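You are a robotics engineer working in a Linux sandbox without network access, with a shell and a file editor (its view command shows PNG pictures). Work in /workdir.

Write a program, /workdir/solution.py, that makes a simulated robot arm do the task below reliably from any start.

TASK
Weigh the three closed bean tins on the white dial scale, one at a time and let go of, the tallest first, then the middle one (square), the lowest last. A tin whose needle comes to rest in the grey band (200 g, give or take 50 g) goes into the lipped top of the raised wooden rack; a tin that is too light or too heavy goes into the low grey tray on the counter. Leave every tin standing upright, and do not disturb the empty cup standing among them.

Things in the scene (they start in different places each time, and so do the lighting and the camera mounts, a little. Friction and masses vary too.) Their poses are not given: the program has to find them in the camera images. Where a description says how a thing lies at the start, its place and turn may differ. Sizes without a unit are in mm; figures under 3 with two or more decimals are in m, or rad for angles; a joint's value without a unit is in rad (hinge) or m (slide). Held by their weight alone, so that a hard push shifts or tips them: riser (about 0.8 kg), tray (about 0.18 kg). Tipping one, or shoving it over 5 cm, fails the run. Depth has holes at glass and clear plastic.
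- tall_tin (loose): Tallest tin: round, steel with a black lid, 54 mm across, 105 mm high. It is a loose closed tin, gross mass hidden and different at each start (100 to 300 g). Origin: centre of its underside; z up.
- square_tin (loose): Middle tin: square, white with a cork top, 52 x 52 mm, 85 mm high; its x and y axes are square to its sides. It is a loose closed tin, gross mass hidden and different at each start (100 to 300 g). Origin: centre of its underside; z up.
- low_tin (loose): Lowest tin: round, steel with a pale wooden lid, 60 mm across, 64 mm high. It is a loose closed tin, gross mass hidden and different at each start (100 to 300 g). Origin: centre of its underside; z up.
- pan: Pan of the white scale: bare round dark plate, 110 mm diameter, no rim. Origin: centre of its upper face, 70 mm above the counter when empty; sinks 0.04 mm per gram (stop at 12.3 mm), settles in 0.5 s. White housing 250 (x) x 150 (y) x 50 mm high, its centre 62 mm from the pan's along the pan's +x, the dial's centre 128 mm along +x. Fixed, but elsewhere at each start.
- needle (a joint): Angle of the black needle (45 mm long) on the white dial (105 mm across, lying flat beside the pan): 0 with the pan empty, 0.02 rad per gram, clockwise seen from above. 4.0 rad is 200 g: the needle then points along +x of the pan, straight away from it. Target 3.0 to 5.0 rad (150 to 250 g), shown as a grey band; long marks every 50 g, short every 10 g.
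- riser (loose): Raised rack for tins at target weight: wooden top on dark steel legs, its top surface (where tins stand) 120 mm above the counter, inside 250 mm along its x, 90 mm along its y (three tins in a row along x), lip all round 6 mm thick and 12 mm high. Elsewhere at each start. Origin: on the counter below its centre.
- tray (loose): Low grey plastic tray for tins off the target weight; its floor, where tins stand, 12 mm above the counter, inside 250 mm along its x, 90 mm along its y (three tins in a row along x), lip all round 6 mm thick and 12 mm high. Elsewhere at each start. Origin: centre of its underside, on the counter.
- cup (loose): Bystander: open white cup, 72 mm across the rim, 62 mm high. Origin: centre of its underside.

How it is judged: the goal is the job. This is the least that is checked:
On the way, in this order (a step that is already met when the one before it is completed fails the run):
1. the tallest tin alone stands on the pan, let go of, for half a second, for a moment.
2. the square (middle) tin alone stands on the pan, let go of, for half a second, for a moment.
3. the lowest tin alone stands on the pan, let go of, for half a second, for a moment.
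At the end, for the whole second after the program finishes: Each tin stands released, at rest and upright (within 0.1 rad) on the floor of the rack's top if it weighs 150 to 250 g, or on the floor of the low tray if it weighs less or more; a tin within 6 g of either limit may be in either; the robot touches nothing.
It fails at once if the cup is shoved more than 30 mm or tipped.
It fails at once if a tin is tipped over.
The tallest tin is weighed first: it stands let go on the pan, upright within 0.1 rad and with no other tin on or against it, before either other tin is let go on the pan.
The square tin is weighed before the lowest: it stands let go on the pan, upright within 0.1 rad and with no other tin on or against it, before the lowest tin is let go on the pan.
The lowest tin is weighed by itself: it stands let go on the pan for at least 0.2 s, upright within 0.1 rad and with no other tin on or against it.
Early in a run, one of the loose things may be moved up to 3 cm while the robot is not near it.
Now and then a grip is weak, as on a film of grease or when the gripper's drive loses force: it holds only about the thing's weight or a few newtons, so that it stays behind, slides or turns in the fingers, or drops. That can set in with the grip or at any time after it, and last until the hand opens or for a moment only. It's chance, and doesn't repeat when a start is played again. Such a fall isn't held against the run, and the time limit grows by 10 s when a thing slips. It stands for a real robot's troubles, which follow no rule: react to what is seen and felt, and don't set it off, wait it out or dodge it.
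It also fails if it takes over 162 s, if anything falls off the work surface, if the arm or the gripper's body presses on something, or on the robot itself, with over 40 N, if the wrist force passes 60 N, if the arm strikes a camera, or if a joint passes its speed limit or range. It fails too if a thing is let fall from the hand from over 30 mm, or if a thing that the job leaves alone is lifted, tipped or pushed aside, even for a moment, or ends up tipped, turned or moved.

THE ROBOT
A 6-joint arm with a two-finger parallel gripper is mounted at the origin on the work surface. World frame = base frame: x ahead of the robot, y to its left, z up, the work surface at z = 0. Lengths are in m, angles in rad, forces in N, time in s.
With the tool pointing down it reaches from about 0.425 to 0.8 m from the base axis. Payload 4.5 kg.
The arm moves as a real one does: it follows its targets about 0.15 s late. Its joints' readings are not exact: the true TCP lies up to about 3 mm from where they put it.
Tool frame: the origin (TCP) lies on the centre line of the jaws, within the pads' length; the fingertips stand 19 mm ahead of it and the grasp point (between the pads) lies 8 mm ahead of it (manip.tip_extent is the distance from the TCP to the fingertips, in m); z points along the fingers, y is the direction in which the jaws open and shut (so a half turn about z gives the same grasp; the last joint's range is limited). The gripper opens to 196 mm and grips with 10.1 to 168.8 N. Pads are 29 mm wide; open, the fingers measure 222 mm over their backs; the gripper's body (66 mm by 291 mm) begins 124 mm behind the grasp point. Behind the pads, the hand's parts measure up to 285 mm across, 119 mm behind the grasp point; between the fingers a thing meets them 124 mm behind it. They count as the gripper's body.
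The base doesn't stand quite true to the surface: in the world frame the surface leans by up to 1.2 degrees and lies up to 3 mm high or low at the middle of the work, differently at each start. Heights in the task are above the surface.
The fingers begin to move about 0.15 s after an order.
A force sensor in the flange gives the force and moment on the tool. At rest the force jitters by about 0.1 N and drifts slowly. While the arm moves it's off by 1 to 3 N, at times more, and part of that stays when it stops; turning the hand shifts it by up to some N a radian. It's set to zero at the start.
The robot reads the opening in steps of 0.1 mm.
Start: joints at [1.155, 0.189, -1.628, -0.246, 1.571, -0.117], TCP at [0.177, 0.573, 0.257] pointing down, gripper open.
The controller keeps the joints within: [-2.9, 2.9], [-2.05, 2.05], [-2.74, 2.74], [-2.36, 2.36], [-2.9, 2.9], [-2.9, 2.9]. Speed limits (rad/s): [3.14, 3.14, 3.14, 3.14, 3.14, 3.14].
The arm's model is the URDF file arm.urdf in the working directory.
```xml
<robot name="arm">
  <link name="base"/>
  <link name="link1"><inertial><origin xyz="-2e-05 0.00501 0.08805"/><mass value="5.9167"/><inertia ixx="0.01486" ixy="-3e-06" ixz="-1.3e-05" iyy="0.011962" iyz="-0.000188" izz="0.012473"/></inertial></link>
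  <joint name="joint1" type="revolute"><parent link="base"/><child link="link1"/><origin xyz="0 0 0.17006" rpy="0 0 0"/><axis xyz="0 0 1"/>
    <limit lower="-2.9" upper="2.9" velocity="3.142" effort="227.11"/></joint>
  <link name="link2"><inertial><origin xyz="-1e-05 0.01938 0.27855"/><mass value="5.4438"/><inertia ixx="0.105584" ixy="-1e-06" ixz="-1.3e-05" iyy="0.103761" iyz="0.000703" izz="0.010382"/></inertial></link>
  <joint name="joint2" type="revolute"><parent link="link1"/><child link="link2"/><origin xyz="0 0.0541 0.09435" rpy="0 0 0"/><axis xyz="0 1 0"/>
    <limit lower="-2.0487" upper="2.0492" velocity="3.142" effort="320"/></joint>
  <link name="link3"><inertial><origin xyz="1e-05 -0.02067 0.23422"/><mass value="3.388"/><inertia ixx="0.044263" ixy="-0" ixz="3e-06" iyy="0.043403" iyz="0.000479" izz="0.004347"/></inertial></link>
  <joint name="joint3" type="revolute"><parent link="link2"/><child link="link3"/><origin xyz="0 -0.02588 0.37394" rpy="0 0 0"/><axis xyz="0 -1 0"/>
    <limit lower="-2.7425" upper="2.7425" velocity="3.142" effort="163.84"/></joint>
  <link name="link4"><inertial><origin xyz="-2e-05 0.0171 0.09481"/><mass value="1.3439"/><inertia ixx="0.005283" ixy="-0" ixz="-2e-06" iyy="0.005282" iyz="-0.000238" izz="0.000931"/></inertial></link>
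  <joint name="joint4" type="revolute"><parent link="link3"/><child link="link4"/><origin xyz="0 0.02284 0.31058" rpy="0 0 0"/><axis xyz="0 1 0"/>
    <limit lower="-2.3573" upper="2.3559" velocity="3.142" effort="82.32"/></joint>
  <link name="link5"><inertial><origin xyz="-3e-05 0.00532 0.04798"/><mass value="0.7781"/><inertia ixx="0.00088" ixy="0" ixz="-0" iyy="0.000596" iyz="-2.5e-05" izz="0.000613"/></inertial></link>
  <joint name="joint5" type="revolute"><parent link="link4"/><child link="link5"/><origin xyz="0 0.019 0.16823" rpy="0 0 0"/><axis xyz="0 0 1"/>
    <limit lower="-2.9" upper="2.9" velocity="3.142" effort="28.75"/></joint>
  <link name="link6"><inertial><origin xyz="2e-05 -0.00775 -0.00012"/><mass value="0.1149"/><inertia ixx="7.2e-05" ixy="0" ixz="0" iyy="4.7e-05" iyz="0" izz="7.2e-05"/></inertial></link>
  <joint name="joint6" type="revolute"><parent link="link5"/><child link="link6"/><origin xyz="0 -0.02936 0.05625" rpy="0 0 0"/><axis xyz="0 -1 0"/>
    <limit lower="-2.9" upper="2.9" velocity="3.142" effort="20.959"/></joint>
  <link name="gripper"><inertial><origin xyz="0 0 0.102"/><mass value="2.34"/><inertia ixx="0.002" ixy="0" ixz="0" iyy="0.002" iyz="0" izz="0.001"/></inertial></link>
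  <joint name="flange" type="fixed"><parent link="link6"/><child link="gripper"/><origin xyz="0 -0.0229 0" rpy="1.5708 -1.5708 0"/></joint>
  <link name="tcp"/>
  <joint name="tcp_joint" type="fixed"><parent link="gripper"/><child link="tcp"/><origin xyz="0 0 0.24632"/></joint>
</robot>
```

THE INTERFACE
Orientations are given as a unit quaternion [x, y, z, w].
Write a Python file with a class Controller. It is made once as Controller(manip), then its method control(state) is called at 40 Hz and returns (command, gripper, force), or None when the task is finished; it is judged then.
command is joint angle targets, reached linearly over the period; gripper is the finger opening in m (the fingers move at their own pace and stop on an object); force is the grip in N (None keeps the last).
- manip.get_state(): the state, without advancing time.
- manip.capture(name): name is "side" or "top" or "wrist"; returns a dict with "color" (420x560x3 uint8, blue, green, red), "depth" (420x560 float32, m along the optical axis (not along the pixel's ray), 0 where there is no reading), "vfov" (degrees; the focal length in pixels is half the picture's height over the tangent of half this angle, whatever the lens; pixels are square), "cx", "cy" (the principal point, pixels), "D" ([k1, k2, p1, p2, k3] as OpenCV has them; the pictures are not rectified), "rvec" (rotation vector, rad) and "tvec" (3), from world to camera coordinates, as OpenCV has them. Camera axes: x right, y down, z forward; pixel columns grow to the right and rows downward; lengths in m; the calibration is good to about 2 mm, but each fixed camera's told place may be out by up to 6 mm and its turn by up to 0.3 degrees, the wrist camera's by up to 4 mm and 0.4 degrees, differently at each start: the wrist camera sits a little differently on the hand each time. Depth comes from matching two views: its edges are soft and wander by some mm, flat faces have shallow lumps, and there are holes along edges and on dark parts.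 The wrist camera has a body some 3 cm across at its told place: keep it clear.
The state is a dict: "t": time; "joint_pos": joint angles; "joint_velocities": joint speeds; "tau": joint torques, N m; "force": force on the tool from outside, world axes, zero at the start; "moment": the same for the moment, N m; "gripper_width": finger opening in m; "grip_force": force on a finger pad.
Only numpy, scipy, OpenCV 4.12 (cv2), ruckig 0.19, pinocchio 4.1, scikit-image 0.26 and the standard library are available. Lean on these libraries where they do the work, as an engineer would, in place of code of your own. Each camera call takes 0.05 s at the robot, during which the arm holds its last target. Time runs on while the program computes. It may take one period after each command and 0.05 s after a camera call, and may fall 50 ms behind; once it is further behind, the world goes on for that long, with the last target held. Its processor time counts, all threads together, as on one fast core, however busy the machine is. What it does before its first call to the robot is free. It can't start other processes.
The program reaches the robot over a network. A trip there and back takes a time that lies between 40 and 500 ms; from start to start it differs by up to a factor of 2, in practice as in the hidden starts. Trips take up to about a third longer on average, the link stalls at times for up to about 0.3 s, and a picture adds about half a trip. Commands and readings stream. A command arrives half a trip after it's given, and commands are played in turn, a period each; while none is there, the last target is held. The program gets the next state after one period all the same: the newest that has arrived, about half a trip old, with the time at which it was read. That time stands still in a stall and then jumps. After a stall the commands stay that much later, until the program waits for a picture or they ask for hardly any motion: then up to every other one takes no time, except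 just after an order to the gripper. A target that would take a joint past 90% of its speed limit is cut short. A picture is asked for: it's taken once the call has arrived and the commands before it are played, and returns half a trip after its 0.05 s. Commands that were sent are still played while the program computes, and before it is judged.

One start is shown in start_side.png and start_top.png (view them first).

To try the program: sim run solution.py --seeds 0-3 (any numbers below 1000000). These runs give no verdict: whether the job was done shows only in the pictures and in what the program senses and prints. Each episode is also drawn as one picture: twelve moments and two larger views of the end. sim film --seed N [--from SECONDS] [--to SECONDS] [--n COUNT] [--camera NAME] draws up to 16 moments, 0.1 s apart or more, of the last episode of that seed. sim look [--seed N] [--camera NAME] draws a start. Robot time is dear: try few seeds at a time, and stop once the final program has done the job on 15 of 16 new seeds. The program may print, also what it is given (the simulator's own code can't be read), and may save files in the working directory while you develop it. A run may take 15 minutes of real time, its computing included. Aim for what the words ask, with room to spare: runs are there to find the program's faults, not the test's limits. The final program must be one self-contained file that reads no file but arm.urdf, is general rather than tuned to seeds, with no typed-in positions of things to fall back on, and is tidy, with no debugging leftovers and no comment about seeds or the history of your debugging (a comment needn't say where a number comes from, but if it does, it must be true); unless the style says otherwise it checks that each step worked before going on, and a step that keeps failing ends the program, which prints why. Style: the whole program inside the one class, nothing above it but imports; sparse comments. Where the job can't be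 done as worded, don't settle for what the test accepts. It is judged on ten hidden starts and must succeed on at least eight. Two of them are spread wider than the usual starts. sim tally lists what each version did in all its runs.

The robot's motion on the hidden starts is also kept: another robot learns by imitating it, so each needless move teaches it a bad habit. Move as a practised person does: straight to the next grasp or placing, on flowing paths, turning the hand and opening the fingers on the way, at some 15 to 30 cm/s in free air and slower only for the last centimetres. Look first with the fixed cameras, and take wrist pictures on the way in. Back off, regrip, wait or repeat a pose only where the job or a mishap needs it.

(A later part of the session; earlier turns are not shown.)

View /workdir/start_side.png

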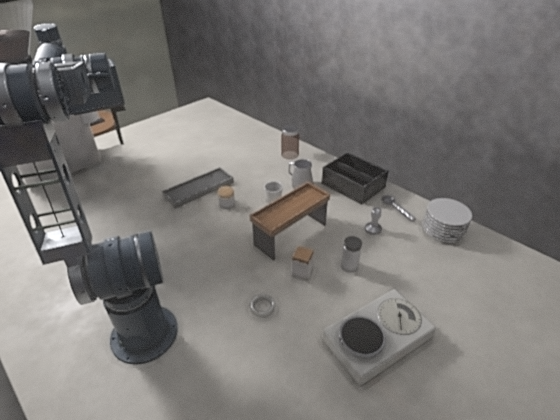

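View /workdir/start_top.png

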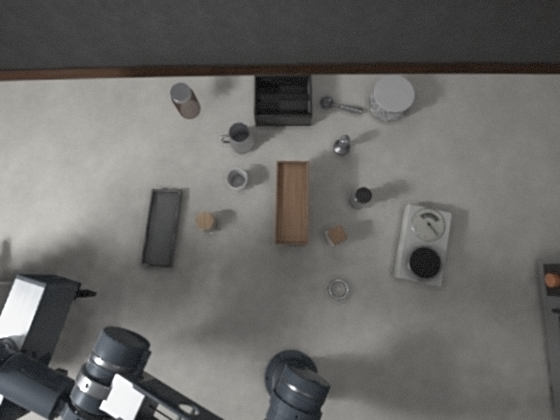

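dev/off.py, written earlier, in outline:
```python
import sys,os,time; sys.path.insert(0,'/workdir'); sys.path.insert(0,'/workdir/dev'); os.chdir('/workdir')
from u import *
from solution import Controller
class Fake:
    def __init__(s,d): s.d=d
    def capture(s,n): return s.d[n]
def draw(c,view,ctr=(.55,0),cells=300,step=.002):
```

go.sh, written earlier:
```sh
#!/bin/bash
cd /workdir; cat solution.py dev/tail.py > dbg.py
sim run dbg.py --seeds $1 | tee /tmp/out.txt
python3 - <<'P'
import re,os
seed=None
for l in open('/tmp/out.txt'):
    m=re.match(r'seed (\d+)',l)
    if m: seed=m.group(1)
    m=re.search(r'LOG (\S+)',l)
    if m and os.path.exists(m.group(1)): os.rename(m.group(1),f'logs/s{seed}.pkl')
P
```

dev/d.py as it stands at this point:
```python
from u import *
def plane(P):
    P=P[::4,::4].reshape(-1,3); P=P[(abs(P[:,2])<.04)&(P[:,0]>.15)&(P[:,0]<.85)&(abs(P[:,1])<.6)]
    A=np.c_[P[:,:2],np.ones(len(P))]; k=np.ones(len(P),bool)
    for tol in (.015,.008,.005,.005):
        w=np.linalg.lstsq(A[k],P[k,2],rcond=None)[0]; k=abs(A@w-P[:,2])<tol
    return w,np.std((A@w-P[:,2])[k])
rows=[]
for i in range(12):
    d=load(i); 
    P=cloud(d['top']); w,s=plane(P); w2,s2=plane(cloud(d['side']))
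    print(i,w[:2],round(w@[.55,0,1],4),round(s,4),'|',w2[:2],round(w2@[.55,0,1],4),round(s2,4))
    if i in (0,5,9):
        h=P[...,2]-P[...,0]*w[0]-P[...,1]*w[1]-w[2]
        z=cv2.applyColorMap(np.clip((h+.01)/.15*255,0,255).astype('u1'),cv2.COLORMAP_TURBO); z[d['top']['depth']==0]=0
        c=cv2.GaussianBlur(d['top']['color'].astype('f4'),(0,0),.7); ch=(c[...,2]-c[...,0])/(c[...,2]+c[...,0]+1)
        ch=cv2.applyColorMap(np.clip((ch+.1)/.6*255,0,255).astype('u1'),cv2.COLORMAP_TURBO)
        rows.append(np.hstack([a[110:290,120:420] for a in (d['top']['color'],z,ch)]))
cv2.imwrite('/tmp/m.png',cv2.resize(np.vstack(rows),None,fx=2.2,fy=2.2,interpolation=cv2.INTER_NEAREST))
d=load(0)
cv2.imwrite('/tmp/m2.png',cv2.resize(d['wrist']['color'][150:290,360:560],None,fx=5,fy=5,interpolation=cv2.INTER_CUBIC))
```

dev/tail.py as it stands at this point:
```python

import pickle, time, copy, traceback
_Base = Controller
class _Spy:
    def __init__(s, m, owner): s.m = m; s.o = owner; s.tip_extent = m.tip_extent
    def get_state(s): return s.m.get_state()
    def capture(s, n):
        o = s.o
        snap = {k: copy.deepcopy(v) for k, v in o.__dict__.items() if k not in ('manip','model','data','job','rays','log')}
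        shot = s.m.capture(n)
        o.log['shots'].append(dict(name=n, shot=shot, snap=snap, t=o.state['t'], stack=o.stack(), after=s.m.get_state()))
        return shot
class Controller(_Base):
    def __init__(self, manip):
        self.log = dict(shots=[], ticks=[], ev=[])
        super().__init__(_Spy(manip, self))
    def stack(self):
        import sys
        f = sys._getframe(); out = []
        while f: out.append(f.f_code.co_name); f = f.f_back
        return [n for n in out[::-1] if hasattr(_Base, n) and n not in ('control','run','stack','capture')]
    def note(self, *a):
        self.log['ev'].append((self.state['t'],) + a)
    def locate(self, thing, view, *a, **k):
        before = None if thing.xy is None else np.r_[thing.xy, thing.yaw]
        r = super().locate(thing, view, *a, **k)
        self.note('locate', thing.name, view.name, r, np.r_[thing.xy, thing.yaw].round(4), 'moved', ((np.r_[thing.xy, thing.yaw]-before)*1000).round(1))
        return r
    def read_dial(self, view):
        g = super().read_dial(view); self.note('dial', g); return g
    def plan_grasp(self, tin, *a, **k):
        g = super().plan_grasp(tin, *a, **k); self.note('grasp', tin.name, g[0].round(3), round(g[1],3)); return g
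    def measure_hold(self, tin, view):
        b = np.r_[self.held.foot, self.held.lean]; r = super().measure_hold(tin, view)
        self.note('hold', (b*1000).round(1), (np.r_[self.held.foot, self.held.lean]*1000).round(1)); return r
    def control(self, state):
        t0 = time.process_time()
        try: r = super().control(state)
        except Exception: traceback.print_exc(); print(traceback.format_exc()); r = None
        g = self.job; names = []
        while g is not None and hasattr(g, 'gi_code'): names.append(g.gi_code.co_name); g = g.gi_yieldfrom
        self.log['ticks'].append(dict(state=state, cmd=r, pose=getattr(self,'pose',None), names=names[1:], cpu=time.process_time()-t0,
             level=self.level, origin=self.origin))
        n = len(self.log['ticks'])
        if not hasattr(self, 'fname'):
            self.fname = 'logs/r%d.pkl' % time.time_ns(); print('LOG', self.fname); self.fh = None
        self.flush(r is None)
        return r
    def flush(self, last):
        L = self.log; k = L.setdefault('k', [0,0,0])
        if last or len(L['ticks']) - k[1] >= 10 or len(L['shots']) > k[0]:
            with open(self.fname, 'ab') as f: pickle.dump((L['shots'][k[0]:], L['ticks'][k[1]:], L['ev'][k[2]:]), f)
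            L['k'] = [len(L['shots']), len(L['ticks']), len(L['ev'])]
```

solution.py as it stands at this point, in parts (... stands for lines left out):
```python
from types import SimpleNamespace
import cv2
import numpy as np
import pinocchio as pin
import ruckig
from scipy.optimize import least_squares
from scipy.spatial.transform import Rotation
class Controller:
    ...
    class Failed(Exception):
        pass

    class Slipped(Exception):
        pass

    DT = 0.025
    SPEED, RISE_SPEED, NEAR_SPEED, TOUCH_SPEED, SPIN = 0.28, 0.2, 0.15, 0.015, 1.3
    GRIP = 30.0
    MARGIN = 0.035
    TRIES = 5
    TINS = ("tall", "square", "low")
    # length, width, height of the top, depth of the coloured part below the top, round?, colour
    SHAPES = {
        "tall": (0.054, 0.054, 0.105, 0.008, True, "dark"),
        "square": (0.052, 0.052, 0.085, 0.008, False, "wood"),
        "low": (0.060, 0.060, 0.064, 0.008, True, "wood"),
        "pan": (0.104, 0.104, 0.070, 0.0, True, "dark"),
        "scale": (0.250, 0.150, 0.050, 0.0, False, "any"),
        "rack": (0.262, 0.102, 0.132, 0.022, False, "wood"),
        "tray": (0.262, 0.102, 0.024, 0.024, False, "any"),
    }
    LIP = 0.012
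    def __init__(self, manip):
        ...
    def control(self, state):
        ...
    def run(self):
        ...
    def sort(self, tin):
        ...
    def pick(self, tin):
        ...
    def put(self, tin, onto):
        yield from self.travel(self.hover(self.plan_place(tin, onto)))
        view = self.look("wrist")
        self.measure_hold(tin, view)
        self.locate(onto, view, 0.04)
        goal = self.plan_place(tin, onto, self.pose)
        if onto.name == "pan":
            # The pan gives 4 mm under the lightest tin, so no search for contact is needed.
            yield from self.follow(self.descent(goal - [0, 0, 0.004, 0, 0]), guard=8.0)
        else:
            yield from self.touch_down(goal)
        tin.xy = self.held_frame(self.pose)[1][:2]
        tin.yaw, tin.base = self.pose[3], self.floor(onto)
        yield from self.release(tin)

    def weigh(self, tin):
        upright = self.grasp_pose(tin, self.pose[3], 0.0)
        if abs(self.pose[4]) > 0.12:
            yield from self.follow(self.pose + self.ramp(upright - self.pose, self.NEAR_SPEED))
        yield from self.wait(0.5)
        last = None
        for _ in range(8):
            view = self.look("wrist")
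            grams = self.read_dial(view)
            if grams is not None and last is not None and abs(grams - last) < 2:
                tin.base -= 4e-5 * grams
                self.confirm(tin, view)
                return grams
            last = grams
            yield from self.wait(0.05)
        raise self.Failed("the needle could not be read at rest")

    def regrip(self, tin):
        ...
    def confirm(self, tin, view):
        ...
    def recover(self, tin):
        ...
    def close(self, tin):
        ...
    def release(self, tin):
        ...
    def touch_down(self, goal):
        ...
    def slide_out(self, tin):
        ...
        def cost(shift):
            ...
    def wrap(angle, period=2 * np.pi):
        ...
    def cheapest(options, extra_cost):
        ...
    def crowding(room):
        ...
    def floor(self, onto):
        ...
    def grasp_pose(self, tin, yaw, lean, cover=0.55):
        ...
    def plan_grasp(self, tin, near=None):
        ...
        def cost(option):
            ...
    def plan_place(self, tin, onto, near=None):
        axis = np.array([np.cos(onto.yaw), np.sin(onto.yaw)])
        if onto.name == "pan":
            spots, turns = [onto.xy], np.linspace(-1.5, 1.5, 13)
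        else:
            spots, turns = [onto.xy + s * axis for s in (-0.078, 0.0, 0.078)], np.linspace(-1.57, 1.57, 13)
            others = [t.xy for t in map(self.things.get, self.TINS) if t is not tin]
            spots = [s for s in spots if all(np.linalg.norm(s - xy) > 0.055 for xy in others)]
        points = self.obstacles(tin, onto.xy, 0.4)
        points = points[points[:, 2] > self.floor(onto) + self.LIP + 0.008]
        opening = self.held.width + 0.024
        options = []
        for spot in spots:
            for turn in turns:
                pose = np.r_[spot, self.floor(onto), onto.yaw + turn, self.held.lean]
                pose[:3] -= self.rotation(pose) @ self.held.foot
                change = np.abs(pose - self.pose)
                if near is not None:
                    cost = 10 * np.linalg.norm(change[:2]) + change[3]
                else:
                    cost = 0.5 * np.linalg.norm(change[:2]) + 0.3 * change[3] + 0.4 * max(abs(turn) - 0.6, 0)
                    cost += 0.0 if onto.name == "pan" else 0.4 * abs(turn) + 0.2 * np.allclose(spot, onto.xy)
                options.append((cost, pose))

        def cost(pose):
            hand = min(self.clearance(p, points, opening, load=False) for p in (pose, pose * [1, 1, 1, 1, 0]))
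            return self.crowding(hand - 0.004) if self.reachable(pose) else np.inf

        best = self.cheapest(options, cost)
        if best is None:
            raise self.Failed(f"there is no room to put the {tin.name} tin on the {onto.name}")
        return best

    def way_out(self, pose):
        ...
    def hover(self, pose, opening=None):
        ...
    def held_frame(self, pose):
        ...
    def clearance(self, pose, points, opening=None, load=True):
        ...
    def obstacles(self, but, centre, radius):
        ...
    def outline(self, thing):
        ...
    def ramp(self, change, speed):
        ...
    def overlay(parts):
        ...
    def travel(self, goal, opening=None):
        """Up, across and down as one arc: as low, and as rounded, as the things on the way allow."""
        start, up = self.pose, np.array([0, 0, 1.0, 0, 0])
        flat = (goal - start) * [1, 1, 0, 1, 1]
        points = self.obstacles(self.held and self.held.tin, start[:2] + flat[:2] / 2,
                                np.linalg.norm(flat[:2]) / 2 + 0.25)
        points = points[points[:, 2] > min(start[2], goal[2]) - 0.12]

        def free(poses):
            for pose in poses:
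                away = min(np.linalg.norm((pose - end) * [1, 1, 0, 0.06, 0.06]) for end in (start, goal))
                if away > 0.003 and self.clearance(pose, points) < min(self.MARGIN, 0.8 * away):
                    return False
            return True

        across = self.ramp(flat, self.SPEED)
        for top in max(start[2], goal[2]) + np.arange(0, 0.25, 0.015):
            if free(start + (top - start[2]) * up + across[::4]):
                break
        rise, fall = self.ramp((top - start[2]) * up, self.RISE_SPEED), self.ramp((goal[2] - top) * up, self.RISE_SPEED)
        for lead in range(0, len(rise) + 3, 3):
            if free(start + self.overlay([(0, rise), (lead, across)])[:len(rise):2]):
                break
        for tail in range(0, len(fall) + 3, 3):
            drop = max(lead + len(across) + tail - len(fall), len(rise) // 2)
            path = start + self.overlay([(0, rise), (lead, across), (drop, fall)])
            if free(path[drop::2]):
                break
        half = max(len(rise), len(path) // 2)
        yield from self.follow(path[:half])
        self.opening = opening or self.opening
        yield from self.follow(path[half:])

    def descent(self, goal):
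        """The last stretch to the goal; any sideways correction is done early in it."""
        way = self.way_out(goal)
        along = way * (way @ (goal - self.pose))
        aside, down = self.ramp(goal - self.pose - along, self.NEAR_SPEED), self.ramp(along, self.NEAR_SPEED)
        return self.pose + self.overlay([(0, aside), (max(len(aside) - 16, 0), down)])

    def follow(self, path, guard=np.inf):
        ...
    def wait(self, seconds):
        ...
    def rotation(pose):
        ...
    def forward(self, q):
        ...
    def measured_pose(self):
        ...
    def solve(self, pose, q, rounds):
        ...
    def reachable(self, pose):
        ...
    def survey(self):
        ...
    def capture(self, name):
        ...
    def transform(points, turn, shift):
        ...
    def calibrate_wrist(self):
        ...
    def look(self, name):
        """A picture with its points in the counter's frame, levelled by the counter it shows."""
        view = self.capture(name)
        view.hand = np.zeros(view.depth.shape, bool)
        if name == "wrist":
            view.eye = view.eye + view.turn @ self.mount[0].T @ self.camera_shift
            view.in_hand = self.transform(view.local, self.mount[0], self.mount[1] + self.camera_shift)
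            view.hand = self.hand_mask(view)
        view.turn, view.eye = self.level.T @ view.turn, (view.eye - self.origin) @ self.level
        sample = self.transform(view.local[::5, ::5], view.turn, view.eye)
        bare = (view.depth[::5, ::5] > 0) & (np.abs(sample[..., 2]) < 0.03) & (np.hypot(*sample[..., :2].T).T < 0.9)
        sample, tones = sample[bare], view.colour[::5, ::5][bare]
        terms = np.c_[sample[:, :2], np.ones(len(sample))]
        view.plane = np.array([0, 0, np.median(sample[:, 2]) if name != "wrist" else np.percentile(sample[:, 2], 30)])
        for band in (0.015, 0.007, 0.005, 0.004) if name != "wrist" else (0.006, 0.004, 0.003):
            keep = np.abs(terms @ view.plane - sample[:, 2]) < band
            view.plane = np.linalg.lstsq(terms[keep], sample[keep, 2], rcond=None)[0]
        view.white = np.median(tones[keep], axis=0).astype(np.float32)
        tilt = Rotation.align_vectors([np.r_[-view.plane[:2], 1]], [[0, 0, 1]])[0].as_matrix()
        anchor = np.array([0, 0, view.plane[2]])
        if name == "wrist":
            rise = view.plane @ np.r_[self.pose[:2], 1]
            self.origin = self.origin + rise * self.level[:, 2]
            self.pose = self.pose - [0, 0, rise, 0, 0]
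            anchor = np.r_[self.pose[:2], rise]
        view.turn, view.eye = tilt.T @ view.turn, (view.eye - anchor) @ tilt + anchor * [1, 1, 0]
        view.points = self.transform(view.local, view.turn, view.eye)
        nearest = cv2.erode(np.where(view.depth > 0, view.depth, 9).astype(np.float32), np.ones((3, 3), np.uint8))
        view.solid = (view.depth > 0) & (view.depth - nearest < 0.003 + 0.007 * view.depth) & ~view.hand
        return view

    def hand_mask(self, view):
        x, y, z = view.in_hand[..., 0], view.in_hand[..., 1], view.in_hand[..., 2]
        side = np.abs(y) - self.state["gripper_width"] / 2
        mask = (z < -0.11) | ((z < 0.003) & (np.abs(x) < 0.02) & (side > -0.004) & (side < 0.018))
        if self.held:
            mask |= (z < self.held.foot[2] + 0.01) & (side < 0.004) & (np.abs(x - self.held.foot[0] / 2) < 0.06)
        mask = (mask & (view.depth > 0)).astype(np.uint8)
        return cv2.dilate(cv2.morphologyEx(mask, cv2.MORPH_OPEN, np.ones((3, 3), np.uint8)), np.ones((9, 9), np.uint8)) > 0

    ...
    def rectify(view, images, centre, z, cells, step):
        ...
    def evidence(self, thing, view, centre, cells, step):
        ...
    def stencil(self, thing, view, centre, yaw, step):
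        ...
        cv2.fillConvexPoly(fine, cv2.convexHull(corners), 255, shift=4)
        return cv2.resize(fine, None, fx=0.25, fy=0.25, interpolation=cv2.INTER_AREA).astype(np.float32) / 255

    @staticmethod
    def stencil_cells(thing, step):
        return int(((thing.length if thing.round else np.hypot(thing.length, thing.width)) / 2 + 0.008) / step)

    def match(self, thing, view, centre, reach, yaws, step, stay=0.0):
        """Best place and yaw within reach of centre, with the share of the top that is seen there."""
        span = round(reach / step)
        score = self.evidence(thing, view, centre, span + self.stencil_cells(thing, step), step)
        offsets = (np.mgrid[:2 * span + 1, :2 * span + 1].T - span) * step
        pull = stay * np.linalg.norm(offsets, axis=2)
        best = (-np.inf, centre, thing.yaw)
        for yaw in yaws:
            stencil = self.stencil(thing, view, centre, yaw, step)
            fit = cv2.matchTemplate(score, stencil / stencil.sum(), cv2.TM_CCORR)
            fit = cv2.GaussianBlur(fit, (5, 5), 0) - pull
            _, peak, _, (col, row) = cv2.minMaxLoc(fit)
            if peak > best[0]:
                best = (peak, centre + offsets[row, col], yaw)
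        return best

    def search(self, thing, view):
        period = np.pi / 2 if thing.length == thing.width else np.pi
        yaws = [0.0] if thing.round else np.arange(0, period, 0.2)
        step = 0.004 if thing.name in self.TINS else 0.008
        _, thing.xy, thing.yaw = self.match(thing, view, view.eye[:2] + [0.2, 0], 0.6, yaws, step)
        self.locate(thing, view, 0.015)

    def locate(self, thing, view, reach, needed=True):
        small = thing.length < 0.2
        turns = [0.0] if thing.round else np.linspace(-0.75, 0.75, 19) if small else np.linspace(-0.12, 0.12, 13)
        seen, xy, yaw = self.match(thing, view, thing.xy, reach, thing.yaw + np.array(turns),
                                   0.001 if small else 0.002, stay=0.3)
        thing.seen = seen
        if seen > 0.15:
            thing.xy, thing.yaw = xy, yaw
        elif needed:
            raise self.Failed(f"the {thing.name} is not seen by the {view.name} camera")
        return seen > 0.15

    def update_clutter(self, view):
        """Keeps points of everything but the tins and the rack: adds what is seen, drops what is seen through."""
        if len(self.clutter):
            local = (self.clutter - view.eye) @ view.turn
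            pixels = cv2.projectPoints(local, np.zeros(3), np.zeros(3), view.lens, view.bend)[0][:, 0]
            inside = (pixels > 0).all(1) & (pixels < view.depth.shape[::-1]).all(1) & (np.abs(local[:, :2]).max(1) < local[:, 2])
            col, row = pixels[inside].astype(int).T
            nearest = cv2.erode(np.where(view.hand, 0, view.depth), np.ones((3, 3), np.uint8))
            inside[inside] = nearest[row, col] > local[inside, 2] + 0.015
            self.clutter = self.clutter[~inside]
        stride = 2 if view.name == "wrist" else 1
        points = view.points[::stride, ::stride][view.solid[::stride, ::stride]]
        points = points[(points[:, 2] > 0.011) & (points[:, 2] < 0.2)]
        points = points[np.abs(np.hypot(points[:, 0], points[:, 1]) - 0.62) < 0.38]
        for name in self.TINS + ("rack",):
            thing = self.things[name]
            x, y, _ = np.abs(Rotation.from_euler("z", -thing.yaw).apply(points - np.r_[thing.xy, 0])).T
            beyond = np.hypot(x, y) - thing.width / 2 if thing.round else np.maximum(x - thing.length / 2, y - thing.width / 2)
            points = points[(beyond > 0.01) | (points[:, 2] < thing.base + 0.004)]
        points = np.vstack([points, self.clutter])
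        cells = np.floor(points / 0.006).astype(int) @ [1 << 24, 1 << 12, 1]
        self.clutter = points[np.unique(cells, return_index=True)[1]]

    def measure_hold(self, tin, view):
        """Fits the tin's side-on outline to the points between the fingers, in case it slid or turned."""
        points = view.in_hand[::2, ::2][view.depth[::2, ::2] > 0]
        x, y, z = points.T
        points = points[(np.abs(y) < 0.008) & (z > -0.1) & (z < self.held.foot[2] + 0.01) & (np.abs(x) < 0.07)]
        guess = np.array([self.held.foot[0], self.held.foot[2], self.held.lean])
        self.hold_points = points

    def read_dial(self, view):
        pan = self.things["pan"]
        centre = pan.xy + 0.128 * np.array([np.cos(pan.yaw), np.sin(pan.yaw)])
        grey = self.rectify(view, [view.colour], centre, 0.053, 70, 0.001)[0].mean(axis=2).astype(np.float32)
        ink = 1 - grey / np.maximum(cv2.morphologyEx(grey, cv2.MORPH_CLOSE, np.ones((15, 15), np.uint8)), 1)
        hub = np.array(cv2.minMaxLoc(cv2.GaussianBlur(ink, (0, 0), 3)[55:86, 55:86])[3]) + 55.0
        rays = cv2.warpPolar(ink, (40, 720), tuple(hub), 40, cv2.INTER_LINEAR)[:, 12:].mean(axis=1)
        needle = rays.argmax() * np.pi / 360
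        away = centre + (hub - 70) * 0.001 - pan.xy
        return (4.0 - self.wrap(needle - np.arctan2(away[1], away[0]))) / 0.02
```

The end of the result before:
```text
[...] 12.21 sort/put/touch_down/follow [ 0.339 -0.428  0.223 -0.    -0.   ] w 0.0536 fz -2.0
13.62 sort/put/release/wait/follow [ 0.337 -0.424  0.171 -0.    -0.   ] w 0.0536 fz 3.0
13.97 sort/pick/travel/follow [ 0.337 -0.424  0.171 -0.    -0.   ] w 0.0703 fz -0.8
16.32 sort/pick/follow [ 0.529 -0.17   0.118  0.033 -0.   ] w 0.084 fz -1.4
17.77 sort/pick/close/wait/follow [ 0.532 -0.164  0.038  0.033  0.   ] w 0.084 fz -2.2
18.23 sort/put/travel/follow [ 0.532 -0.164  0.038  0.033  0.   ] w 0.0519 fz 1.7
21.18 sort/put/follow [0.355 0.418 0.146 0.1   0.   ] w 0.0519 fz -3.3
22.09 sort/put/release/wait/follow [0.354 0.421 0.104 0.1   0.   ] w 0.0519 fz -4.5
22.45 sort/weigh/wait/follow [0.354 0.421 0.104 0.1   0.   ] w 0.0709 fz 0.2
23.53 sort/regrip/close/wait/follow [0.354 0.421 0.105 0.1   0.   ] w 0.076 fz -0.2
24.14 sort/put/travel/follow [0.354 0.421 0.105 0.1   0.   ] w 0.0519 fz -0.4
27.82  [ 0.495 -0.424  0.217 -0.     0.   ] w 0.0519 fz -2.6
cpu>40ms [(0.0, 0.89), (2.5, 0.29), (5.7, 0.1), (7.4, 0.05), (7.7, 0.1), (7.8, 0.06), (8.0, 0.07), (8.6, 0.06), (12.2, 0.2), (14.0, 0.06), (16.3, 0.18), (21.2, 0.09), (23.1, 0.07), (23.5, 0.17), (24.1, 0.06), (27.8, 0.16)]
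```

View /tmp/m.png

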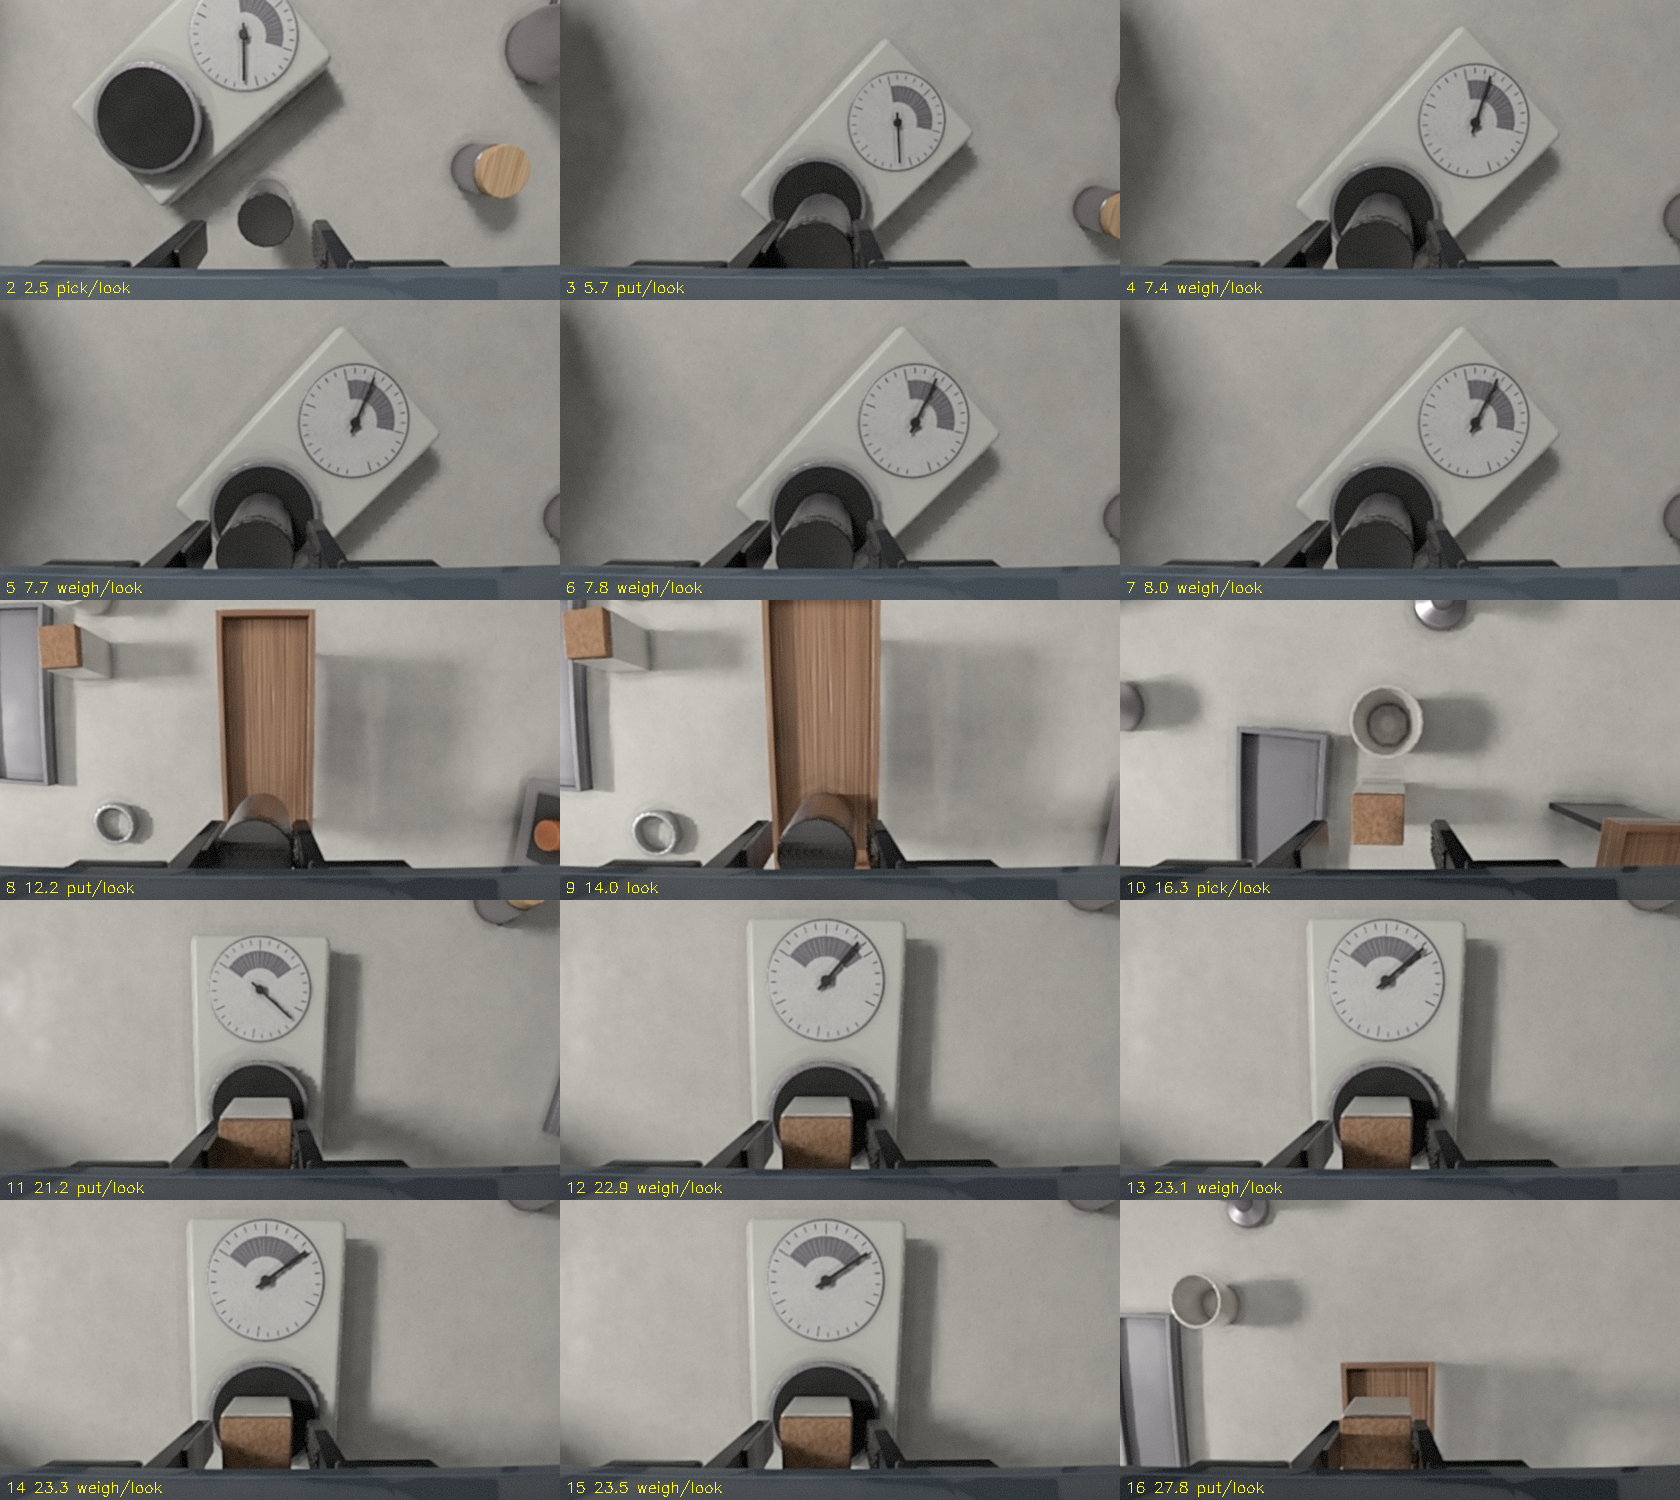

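```bash
cd /workdir; cat > dev/replay.py <<'E'
from off import *
import copy
def view_of(s):
    c=Controller(Fake({s['name']:s['shot']}))
    snap=copy.deepcopy(s['snap'])
    for n,t in snap['things'].items():
        f=c.things[n]; keep={k:getattr(t,k) for k in ('xy','yaw','base')}; t.__dict__.update(f.__dict__); t.__dict__.update(keep)
    c.__dict__.update(snap)
    return c,c.look(s['name'])
def plot(series,size=(1800,300),lim=None,t=None):
    im=np.full((size[1],size[0],3),255,'u1'); cols=[(255,0,0),(0,150,0),(0,0,255),(0,0,0),(200,0,200),(0,180,180)]
    lo,hi=lim or (min(map(np.min,series)),max(map(np.max,series)))
    X=lambda t_:(t_-t[0])/(t[-1]-t[0])*(size[0]-1); Y=lambda v:(hi-v)/(hi-lo)*(size[1]-1)
    for v in np.linspace(lo,hi,7): cv2.line(im,(0,int(Y(v))),(size[0],int(Y(v))),(220,220,220)); cv2.putText(im,'%.3g'%v,(0,int(np.clip(Y(v),12,size[1]-2))),0,.4,(0,0,0))
    for v in range(int(t[0])+1,int(t[-1])+1): cv2.line(im,(int(X(v)),0),(int(X(v)),size[1]),(220,220,220)); cv2.putText(im,str(v),(int(X(v)),size[1]-3),0,.4,(0,0,0))
    for s,c in zip(series,cols): cv2.polylines(im,[np.c_[X(t),Y(np.array(s))].astype('i4')],False,c)
    return im
E
cat > dev/tr.py <<'E'
from replay import *
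S,T,E=log(int(sys.argv[1]))
if len(sys.argv)>2: T=[k for k in T if float(sys.argv[2])<=k['state']['t']<=float(sys.argv[3])]
t=np.array([k['state']['t'] for k in T]); F=np.array([k['state']['force'] for k in T])
T2=[k for k in T]
tip=np.array([(fk(k['state']['joint_pos'])[1]) for k in T]); cmd=np.array([fk(k['cmd'][0] if k['cmd'] else k['state']['joint_pos'])[1] for k in T])
v=[]
for k in T:
    q=k['state']['joint_pos']; v.append(np.linalg.norm(fk(q+1e-3*k['state']['joint_velocities'])[1]-fk(q)[1])*1e3)
cv2.imwrite('/tmp/m.png',np.vstack([plot(F.T,t=t,lim=(-9,15)),plot([tip[:,2],cmd[:,2]],t=t),plot([v],t=t,lim=(0,.42)),
  plot([[k['state']['gripper_width']*1000 for k in T],[k['state']['grip_force'] for k in T]],t=t,lim=(0,120))]))
E
python3 dev/tr.py 3
cat > dev/hold.py <<'E'
from replay import *
ims=[]
for seed in sys.argv[1:]:
  S,T,E=log(int(seed))
  for s in S:
    if 'put' in s['stack']:
        c,v=view_of(s); P=v.in_hand[v.depth>0]; so=(v.depth-cv2.erode(np.where(v.depth>0,v.depth,9).astype('f4'),np.ones((3,3),'u1')))[v.depth>0]<.004
        k=(abs(P[:,1])<.008)&(P[:,2]>-.1)&(P[:,2]<.12)&(abs(P[:,0])<.08)
        im=np.full((660,480,3),255,'u1')
        for p,q in zip(P[k],so[k]): im[int((p[2]+.1)*3000),int((p[0]+.08)*3000)]=(0,0,0) if q else (0,0,255)
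        h=c.held; t=h.tin; up=np.array([-np.sin(h.lean),-np.cos(h.lean)]); fw=np.array([np.cos(h.lean),-np.sin(h.lean)])
        b=np.array([h.foot[[0,2]]+a*t.width/2*fw+u*t.height*up for a,u in ((-1,0),(1,0),(1,1),(-1,1))])
        cv2.polylines(im,[((b+[.08,.1])*3000).astype('i4')],True,(0,200,0)); ims.append(im)
while len(ims)%4: ims.append(ims[0]*0)
cv2.imwrite('/tmp/m2.png',np.vstack([np.hstack(ims[i:i+4]) for i in range(0,len(ims),4)]))
E
python3 dev/hold.py 3
```

View /tmp/m.png

View /tmp/m2.png

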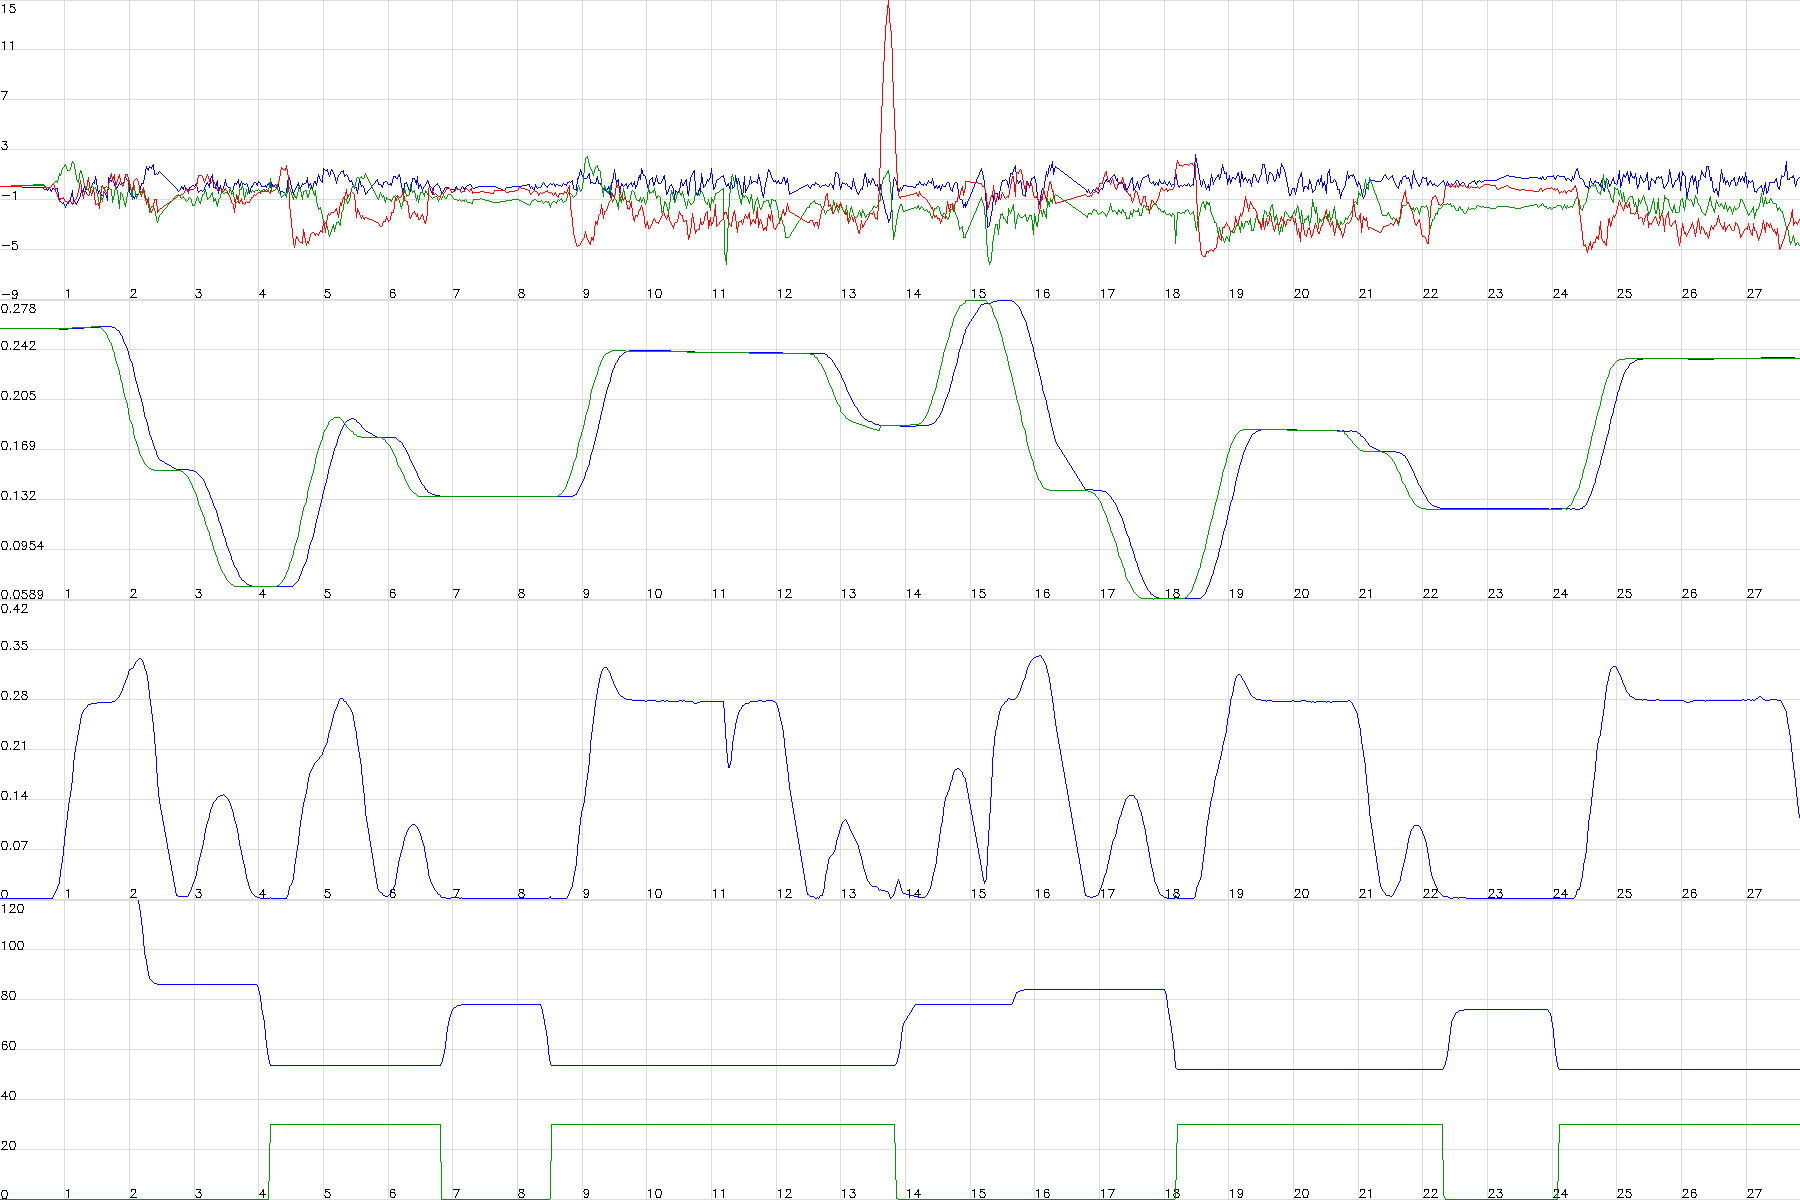

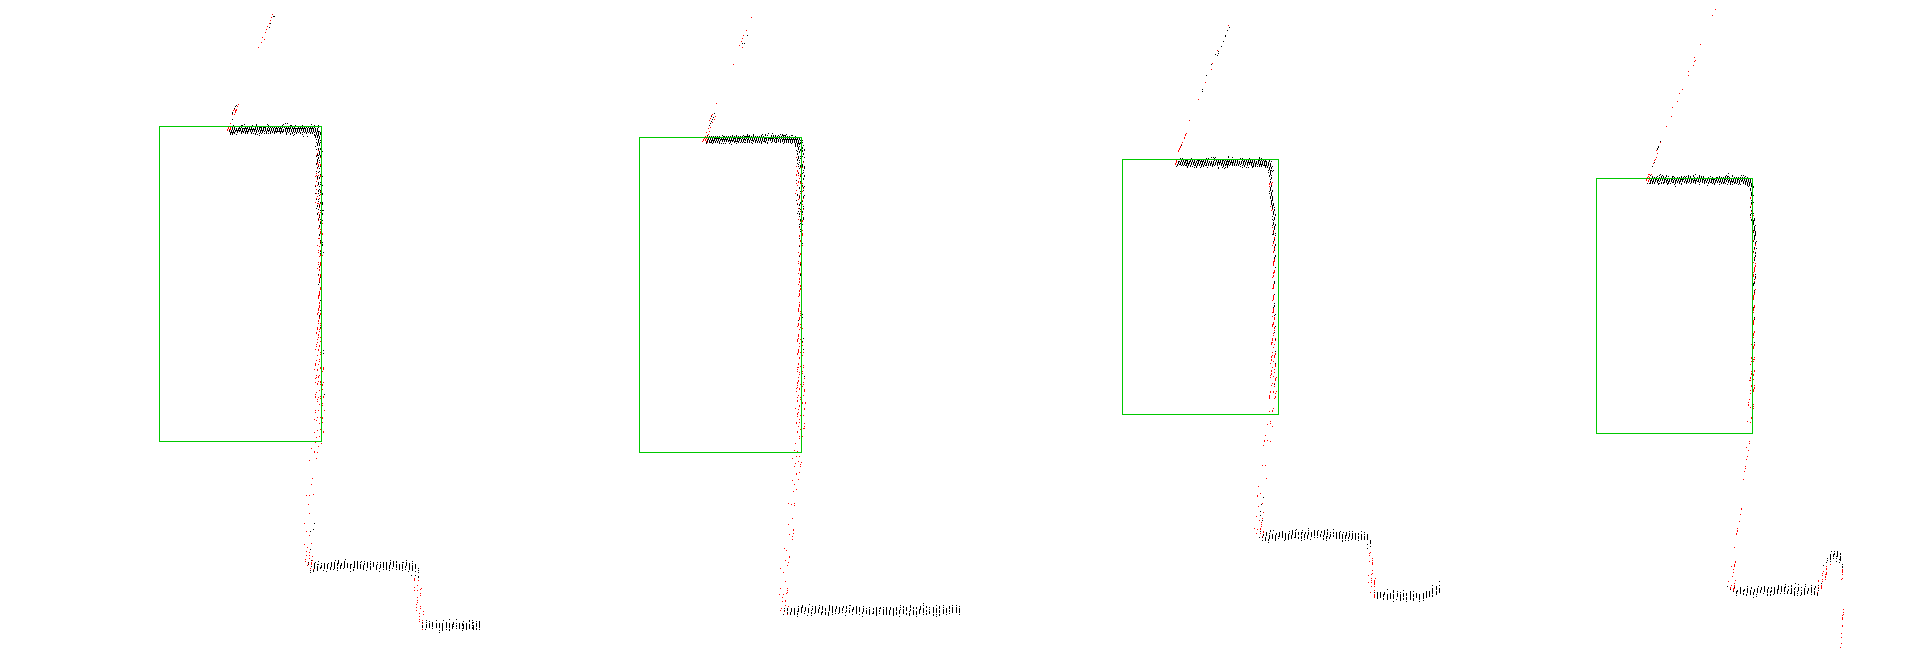

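```bash
cd /workdir; python3 - <<'E'
s=open('solution.py').read()
def rep(a,b):
    global s
    assert s.count(a)==1,(s.count(a),a)
    s=s.replace(a,b)
def between(a,b,new):
    global s
    i=s.index(a); j=s.index(b,i); s=s[:i]+new+s[j:]
between('    def measure_hold','    def read_dial','''    def measure_hold(self, view):
        """Fits the tin's side-on outline to the points between the fingers, in case it slid or turned."""
        held, height = self.held, self.held.tin.height
        x, y, z = view.in_hand[::2, ::2][view.depth[::2, ::2] > 0].T
        points = np.c_[x, z][(np.abs(y) < 0.008) & (z > -0.1) & (z < 0.03) & (np.abs(x) < 0.08)]
        if len(points) < 20:
            raise self.Slipped("is not seen in the fingers")

        def axis(lean):
            return -np.array([np.sin(lean), np.cos(lean)])

        def distance(fit):
            up = axis(fit[2])
            along, across = (points - fit[:2]) @ up, (points - fit[:2]) @ [up[1], -up[0]]
            return np.maximum(np.abs(across) - held.width / 2, np.abs(along + height / 2) - height / 2)

        lid = held.foot[[0, 2]] + height * axis(held.lean)
        guesses = [np.r_[lid - slide * axis(held.lean) + 0.02 * (axis(lean) - axis(held.lean)), lean]
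                   for slide in np.arange(0, 0.06, 0.006) for lean in held.lean + np.array([0, -0.3, 0.3, -0.6, 0.6])]
        guess = min(guesses, key=lambda fit: np.minimum(np.abs(distance(fit)), 0.008).sum())
        fit = least_squares(distance, guess, loss="cauchy", f_scale=0.001, x_scale=[1, 1, 30], max_nfev=20).x
        if abs(fit[2] - held.lean) > 0.06:
            held.lean = fit[2]
        held.foot[[0, 2]] = fit[:2] - height * axis(held.lean)

''')
rep("        self.measure_hold(tin, view)\n","")
rep("            view.hand = self.hand_mask(view)\n","            if self.held:\n                self.measure_hold(view)\n            view.hand = self.hand_mask(view)\n")
between('    def match(','    def update_clutter','''    def match(self, thing, view, centre, reach, yaws, step, stay=0.0):
        """Best place and yaw within reach of centre, and the share of the top that is seen there."""
        span = round(reach / step)
        score = self.evidence(thing, view, centre, span + self.stencil_cells(thing, step), step)
        offsets = (np.mgrid[:2 * span + 1, :2 * span + 1].T - span) * step
        pull = stay * np.linalg.norm(offsets, axis=2)
        best, best_fit = None, -np.inf
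        for yaw in yaws:
            stencil = self.stencil(thing, view, centre, yaw, step)
            fit = cv2.GaussianBlur(cv2.matchTemplate(score, stencil / stencil.sum(), cv2.TM_CCORR), (5, 5), 0)
            _, peak, _, (col, row) = cv2.minMaxLoc(fit - pull)
            peak -= stay * abs(yaw - thing.yaw) * (thing.length - thing.width) / 2
            if peak > best_fit:
                best, best_fit = (centre + offsets[row, col], yaw, fit[row, col]), peak
        return best

    def search(self, thing, view):
        period = np.pi / 2 if thing.length == thing.width else np.pi
        yaws = [0.0] if thing.round else np.arange(0, period, 0.2)
        step = 0.004 if thing.name in self.TINS else 0.008
        thing.xy, thing.yaw, _ = self.match(thing, view, view.eye[:2] + [0.2, 0], 0.6, yaws, step)
        self.locate(thing, view, 0.015)

    def locate(self, thing, view, reach, needed=True):
        small = thing.length < 0.2
        turns = [0.0] if thing.round else np.linspace(-0.75, 0.75, 19) if small else np.linspace(-0.12, 0.12, 13)
        xy, yaw, thing.seen = self.match(thing, view, thing.xy, reach, thing.yaw + np.array(turns),
                                         0.001 if small else 0.002, stay=0.3)
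        found = thing.seen > (0.12 if small else 0.05)
        if found:
            thing.xy, thing.yaw = xy, yaw
        elif needed:
            raise self.Failed(f"the {thing.name} is not seen by the {view.name} camera")
        return found

''')
rep("goal - [0, 0, 0.004, 0, 0]), guard=8.0)","goal - [0, 0, 0.007, 0, 0]), guard=8.0)")
rep("# The pan gives 4 mm under the lightest tin, so no search for contact is needed.","# The pan gives by 4 to 12 mm under a tin, so no search for contact is needed.")
rep("        yield from self.wait(0.5)\n        last","        yield from self.wait(0.8)\n        last")
rep("abs(grams - last) < 2:","abs(grams - last) < 1.2:")
rep("            yield from self.wait(0.05)\n","            yield from self.wait(0.1)\n")
rep("        for lead in range(0, len(rise) + 3, 3):","        for lead in range(min(len(rise), 10 if self.held else 0), len(rise) + 3, 3):")
rep("yield from self.follow(path[half:])","yield from self.follow(path[half:-3])")
rep("(max(len(aside) - 16, 0), down)])","(max(len(aside) - 18, 0), down)])[2:]")
rep("0.28, 0.2, 0.15, 0.015, 1.3","0.26, 0.18, 0.15, 0.012, 1.3")
rep("guard=4.0","guard=3.5")
rep("0.5 * np.linalg.norm(change[:2]) + 0.3","0.5 * np.linalg.norm(change[:2]) + np.linalg.norm(spot) + 0.3")
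open('solution.py','w').write(s)
t=open('dev/tail.py').read()
t=t.replace("measure_hold(self, tin, view)","measure_hold(self, view)").replace("measure_hold(tin, view)","measure_hold(view)").replace("view.name, r,","view.name, r, round(float(thing.seen),2),")
open('dev/tail.py','w').write(t)
E
time dev/go.sh 0,1,2,5
```

```text
seed 0: ran (14.97 s, 0.47 s of it while the program computed)
  peaks (forces smoothed over 0.04 s; joint_speed as a share of its limit): {'wrist_N': 8.21, 'joint_speed': 0.63}
  printed:
    LOG logs/r1799225946832124534.pkl
    stopped: the rack is not seen by the wrist camera
seed 1: ran (48.57 s, 0.99 s of it while the program computed)
  peaks (forces smoothed over 0.04 s; joint_speed as a share of its limit): {'wrist_N': 16.51, 'joint_speed': 0.36}
  printed:
    LOG logs/r1799225948940482808.pkl
    tall tin: 266 g, in the tray
    square tin: 202 g, in the rack
    low tin: 201 g, in the rack
    all three tins weighed and sorted
seed 2: ran (44.49 s, 1.01 s of it while the program computed)
  peaks (forces smoothed over 0.04 s; joint_speed as a share of its limit): {'wrist_N': 19.61, 'joint_speed': 0.48}
  printed:
    LOG logs/r1799225947991773103.pkl
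    tall tin: 237 g, in the rack
    square tin: 165 g, in the rack
    low tin: 203 g, in the rack
    all three tins weighed and sorted
seed 5: ran (48.75 s, 1.02 s of it while the program computed)
  peaks (forces smoothed over 0.04 s; joint_speed as a share of its limit): {'wrist_N': 13.78, 'joint_speed': 0.39}
  printed:
    LOG logs/r1799225948513755091.pkl
    tall tin: 256 g, in the tray
    square tin: 201 g, in the rack
    low tin: 203 g, in the rack
    all three tins weighed and sorted
seed 0 drawn, picture: /workdir/pics/film_17_0.png
seed 1 drawn, picture: /workdir/pics/film_17_1.png
seed 2 drawn, picture: /workdir/pics/film_17_2.png
seed 5 drawn, picture: /workdir/pics/film_17_5.png
4 run

real	1m48.420s
user	0m0.088s
sys	0m0.041s
```

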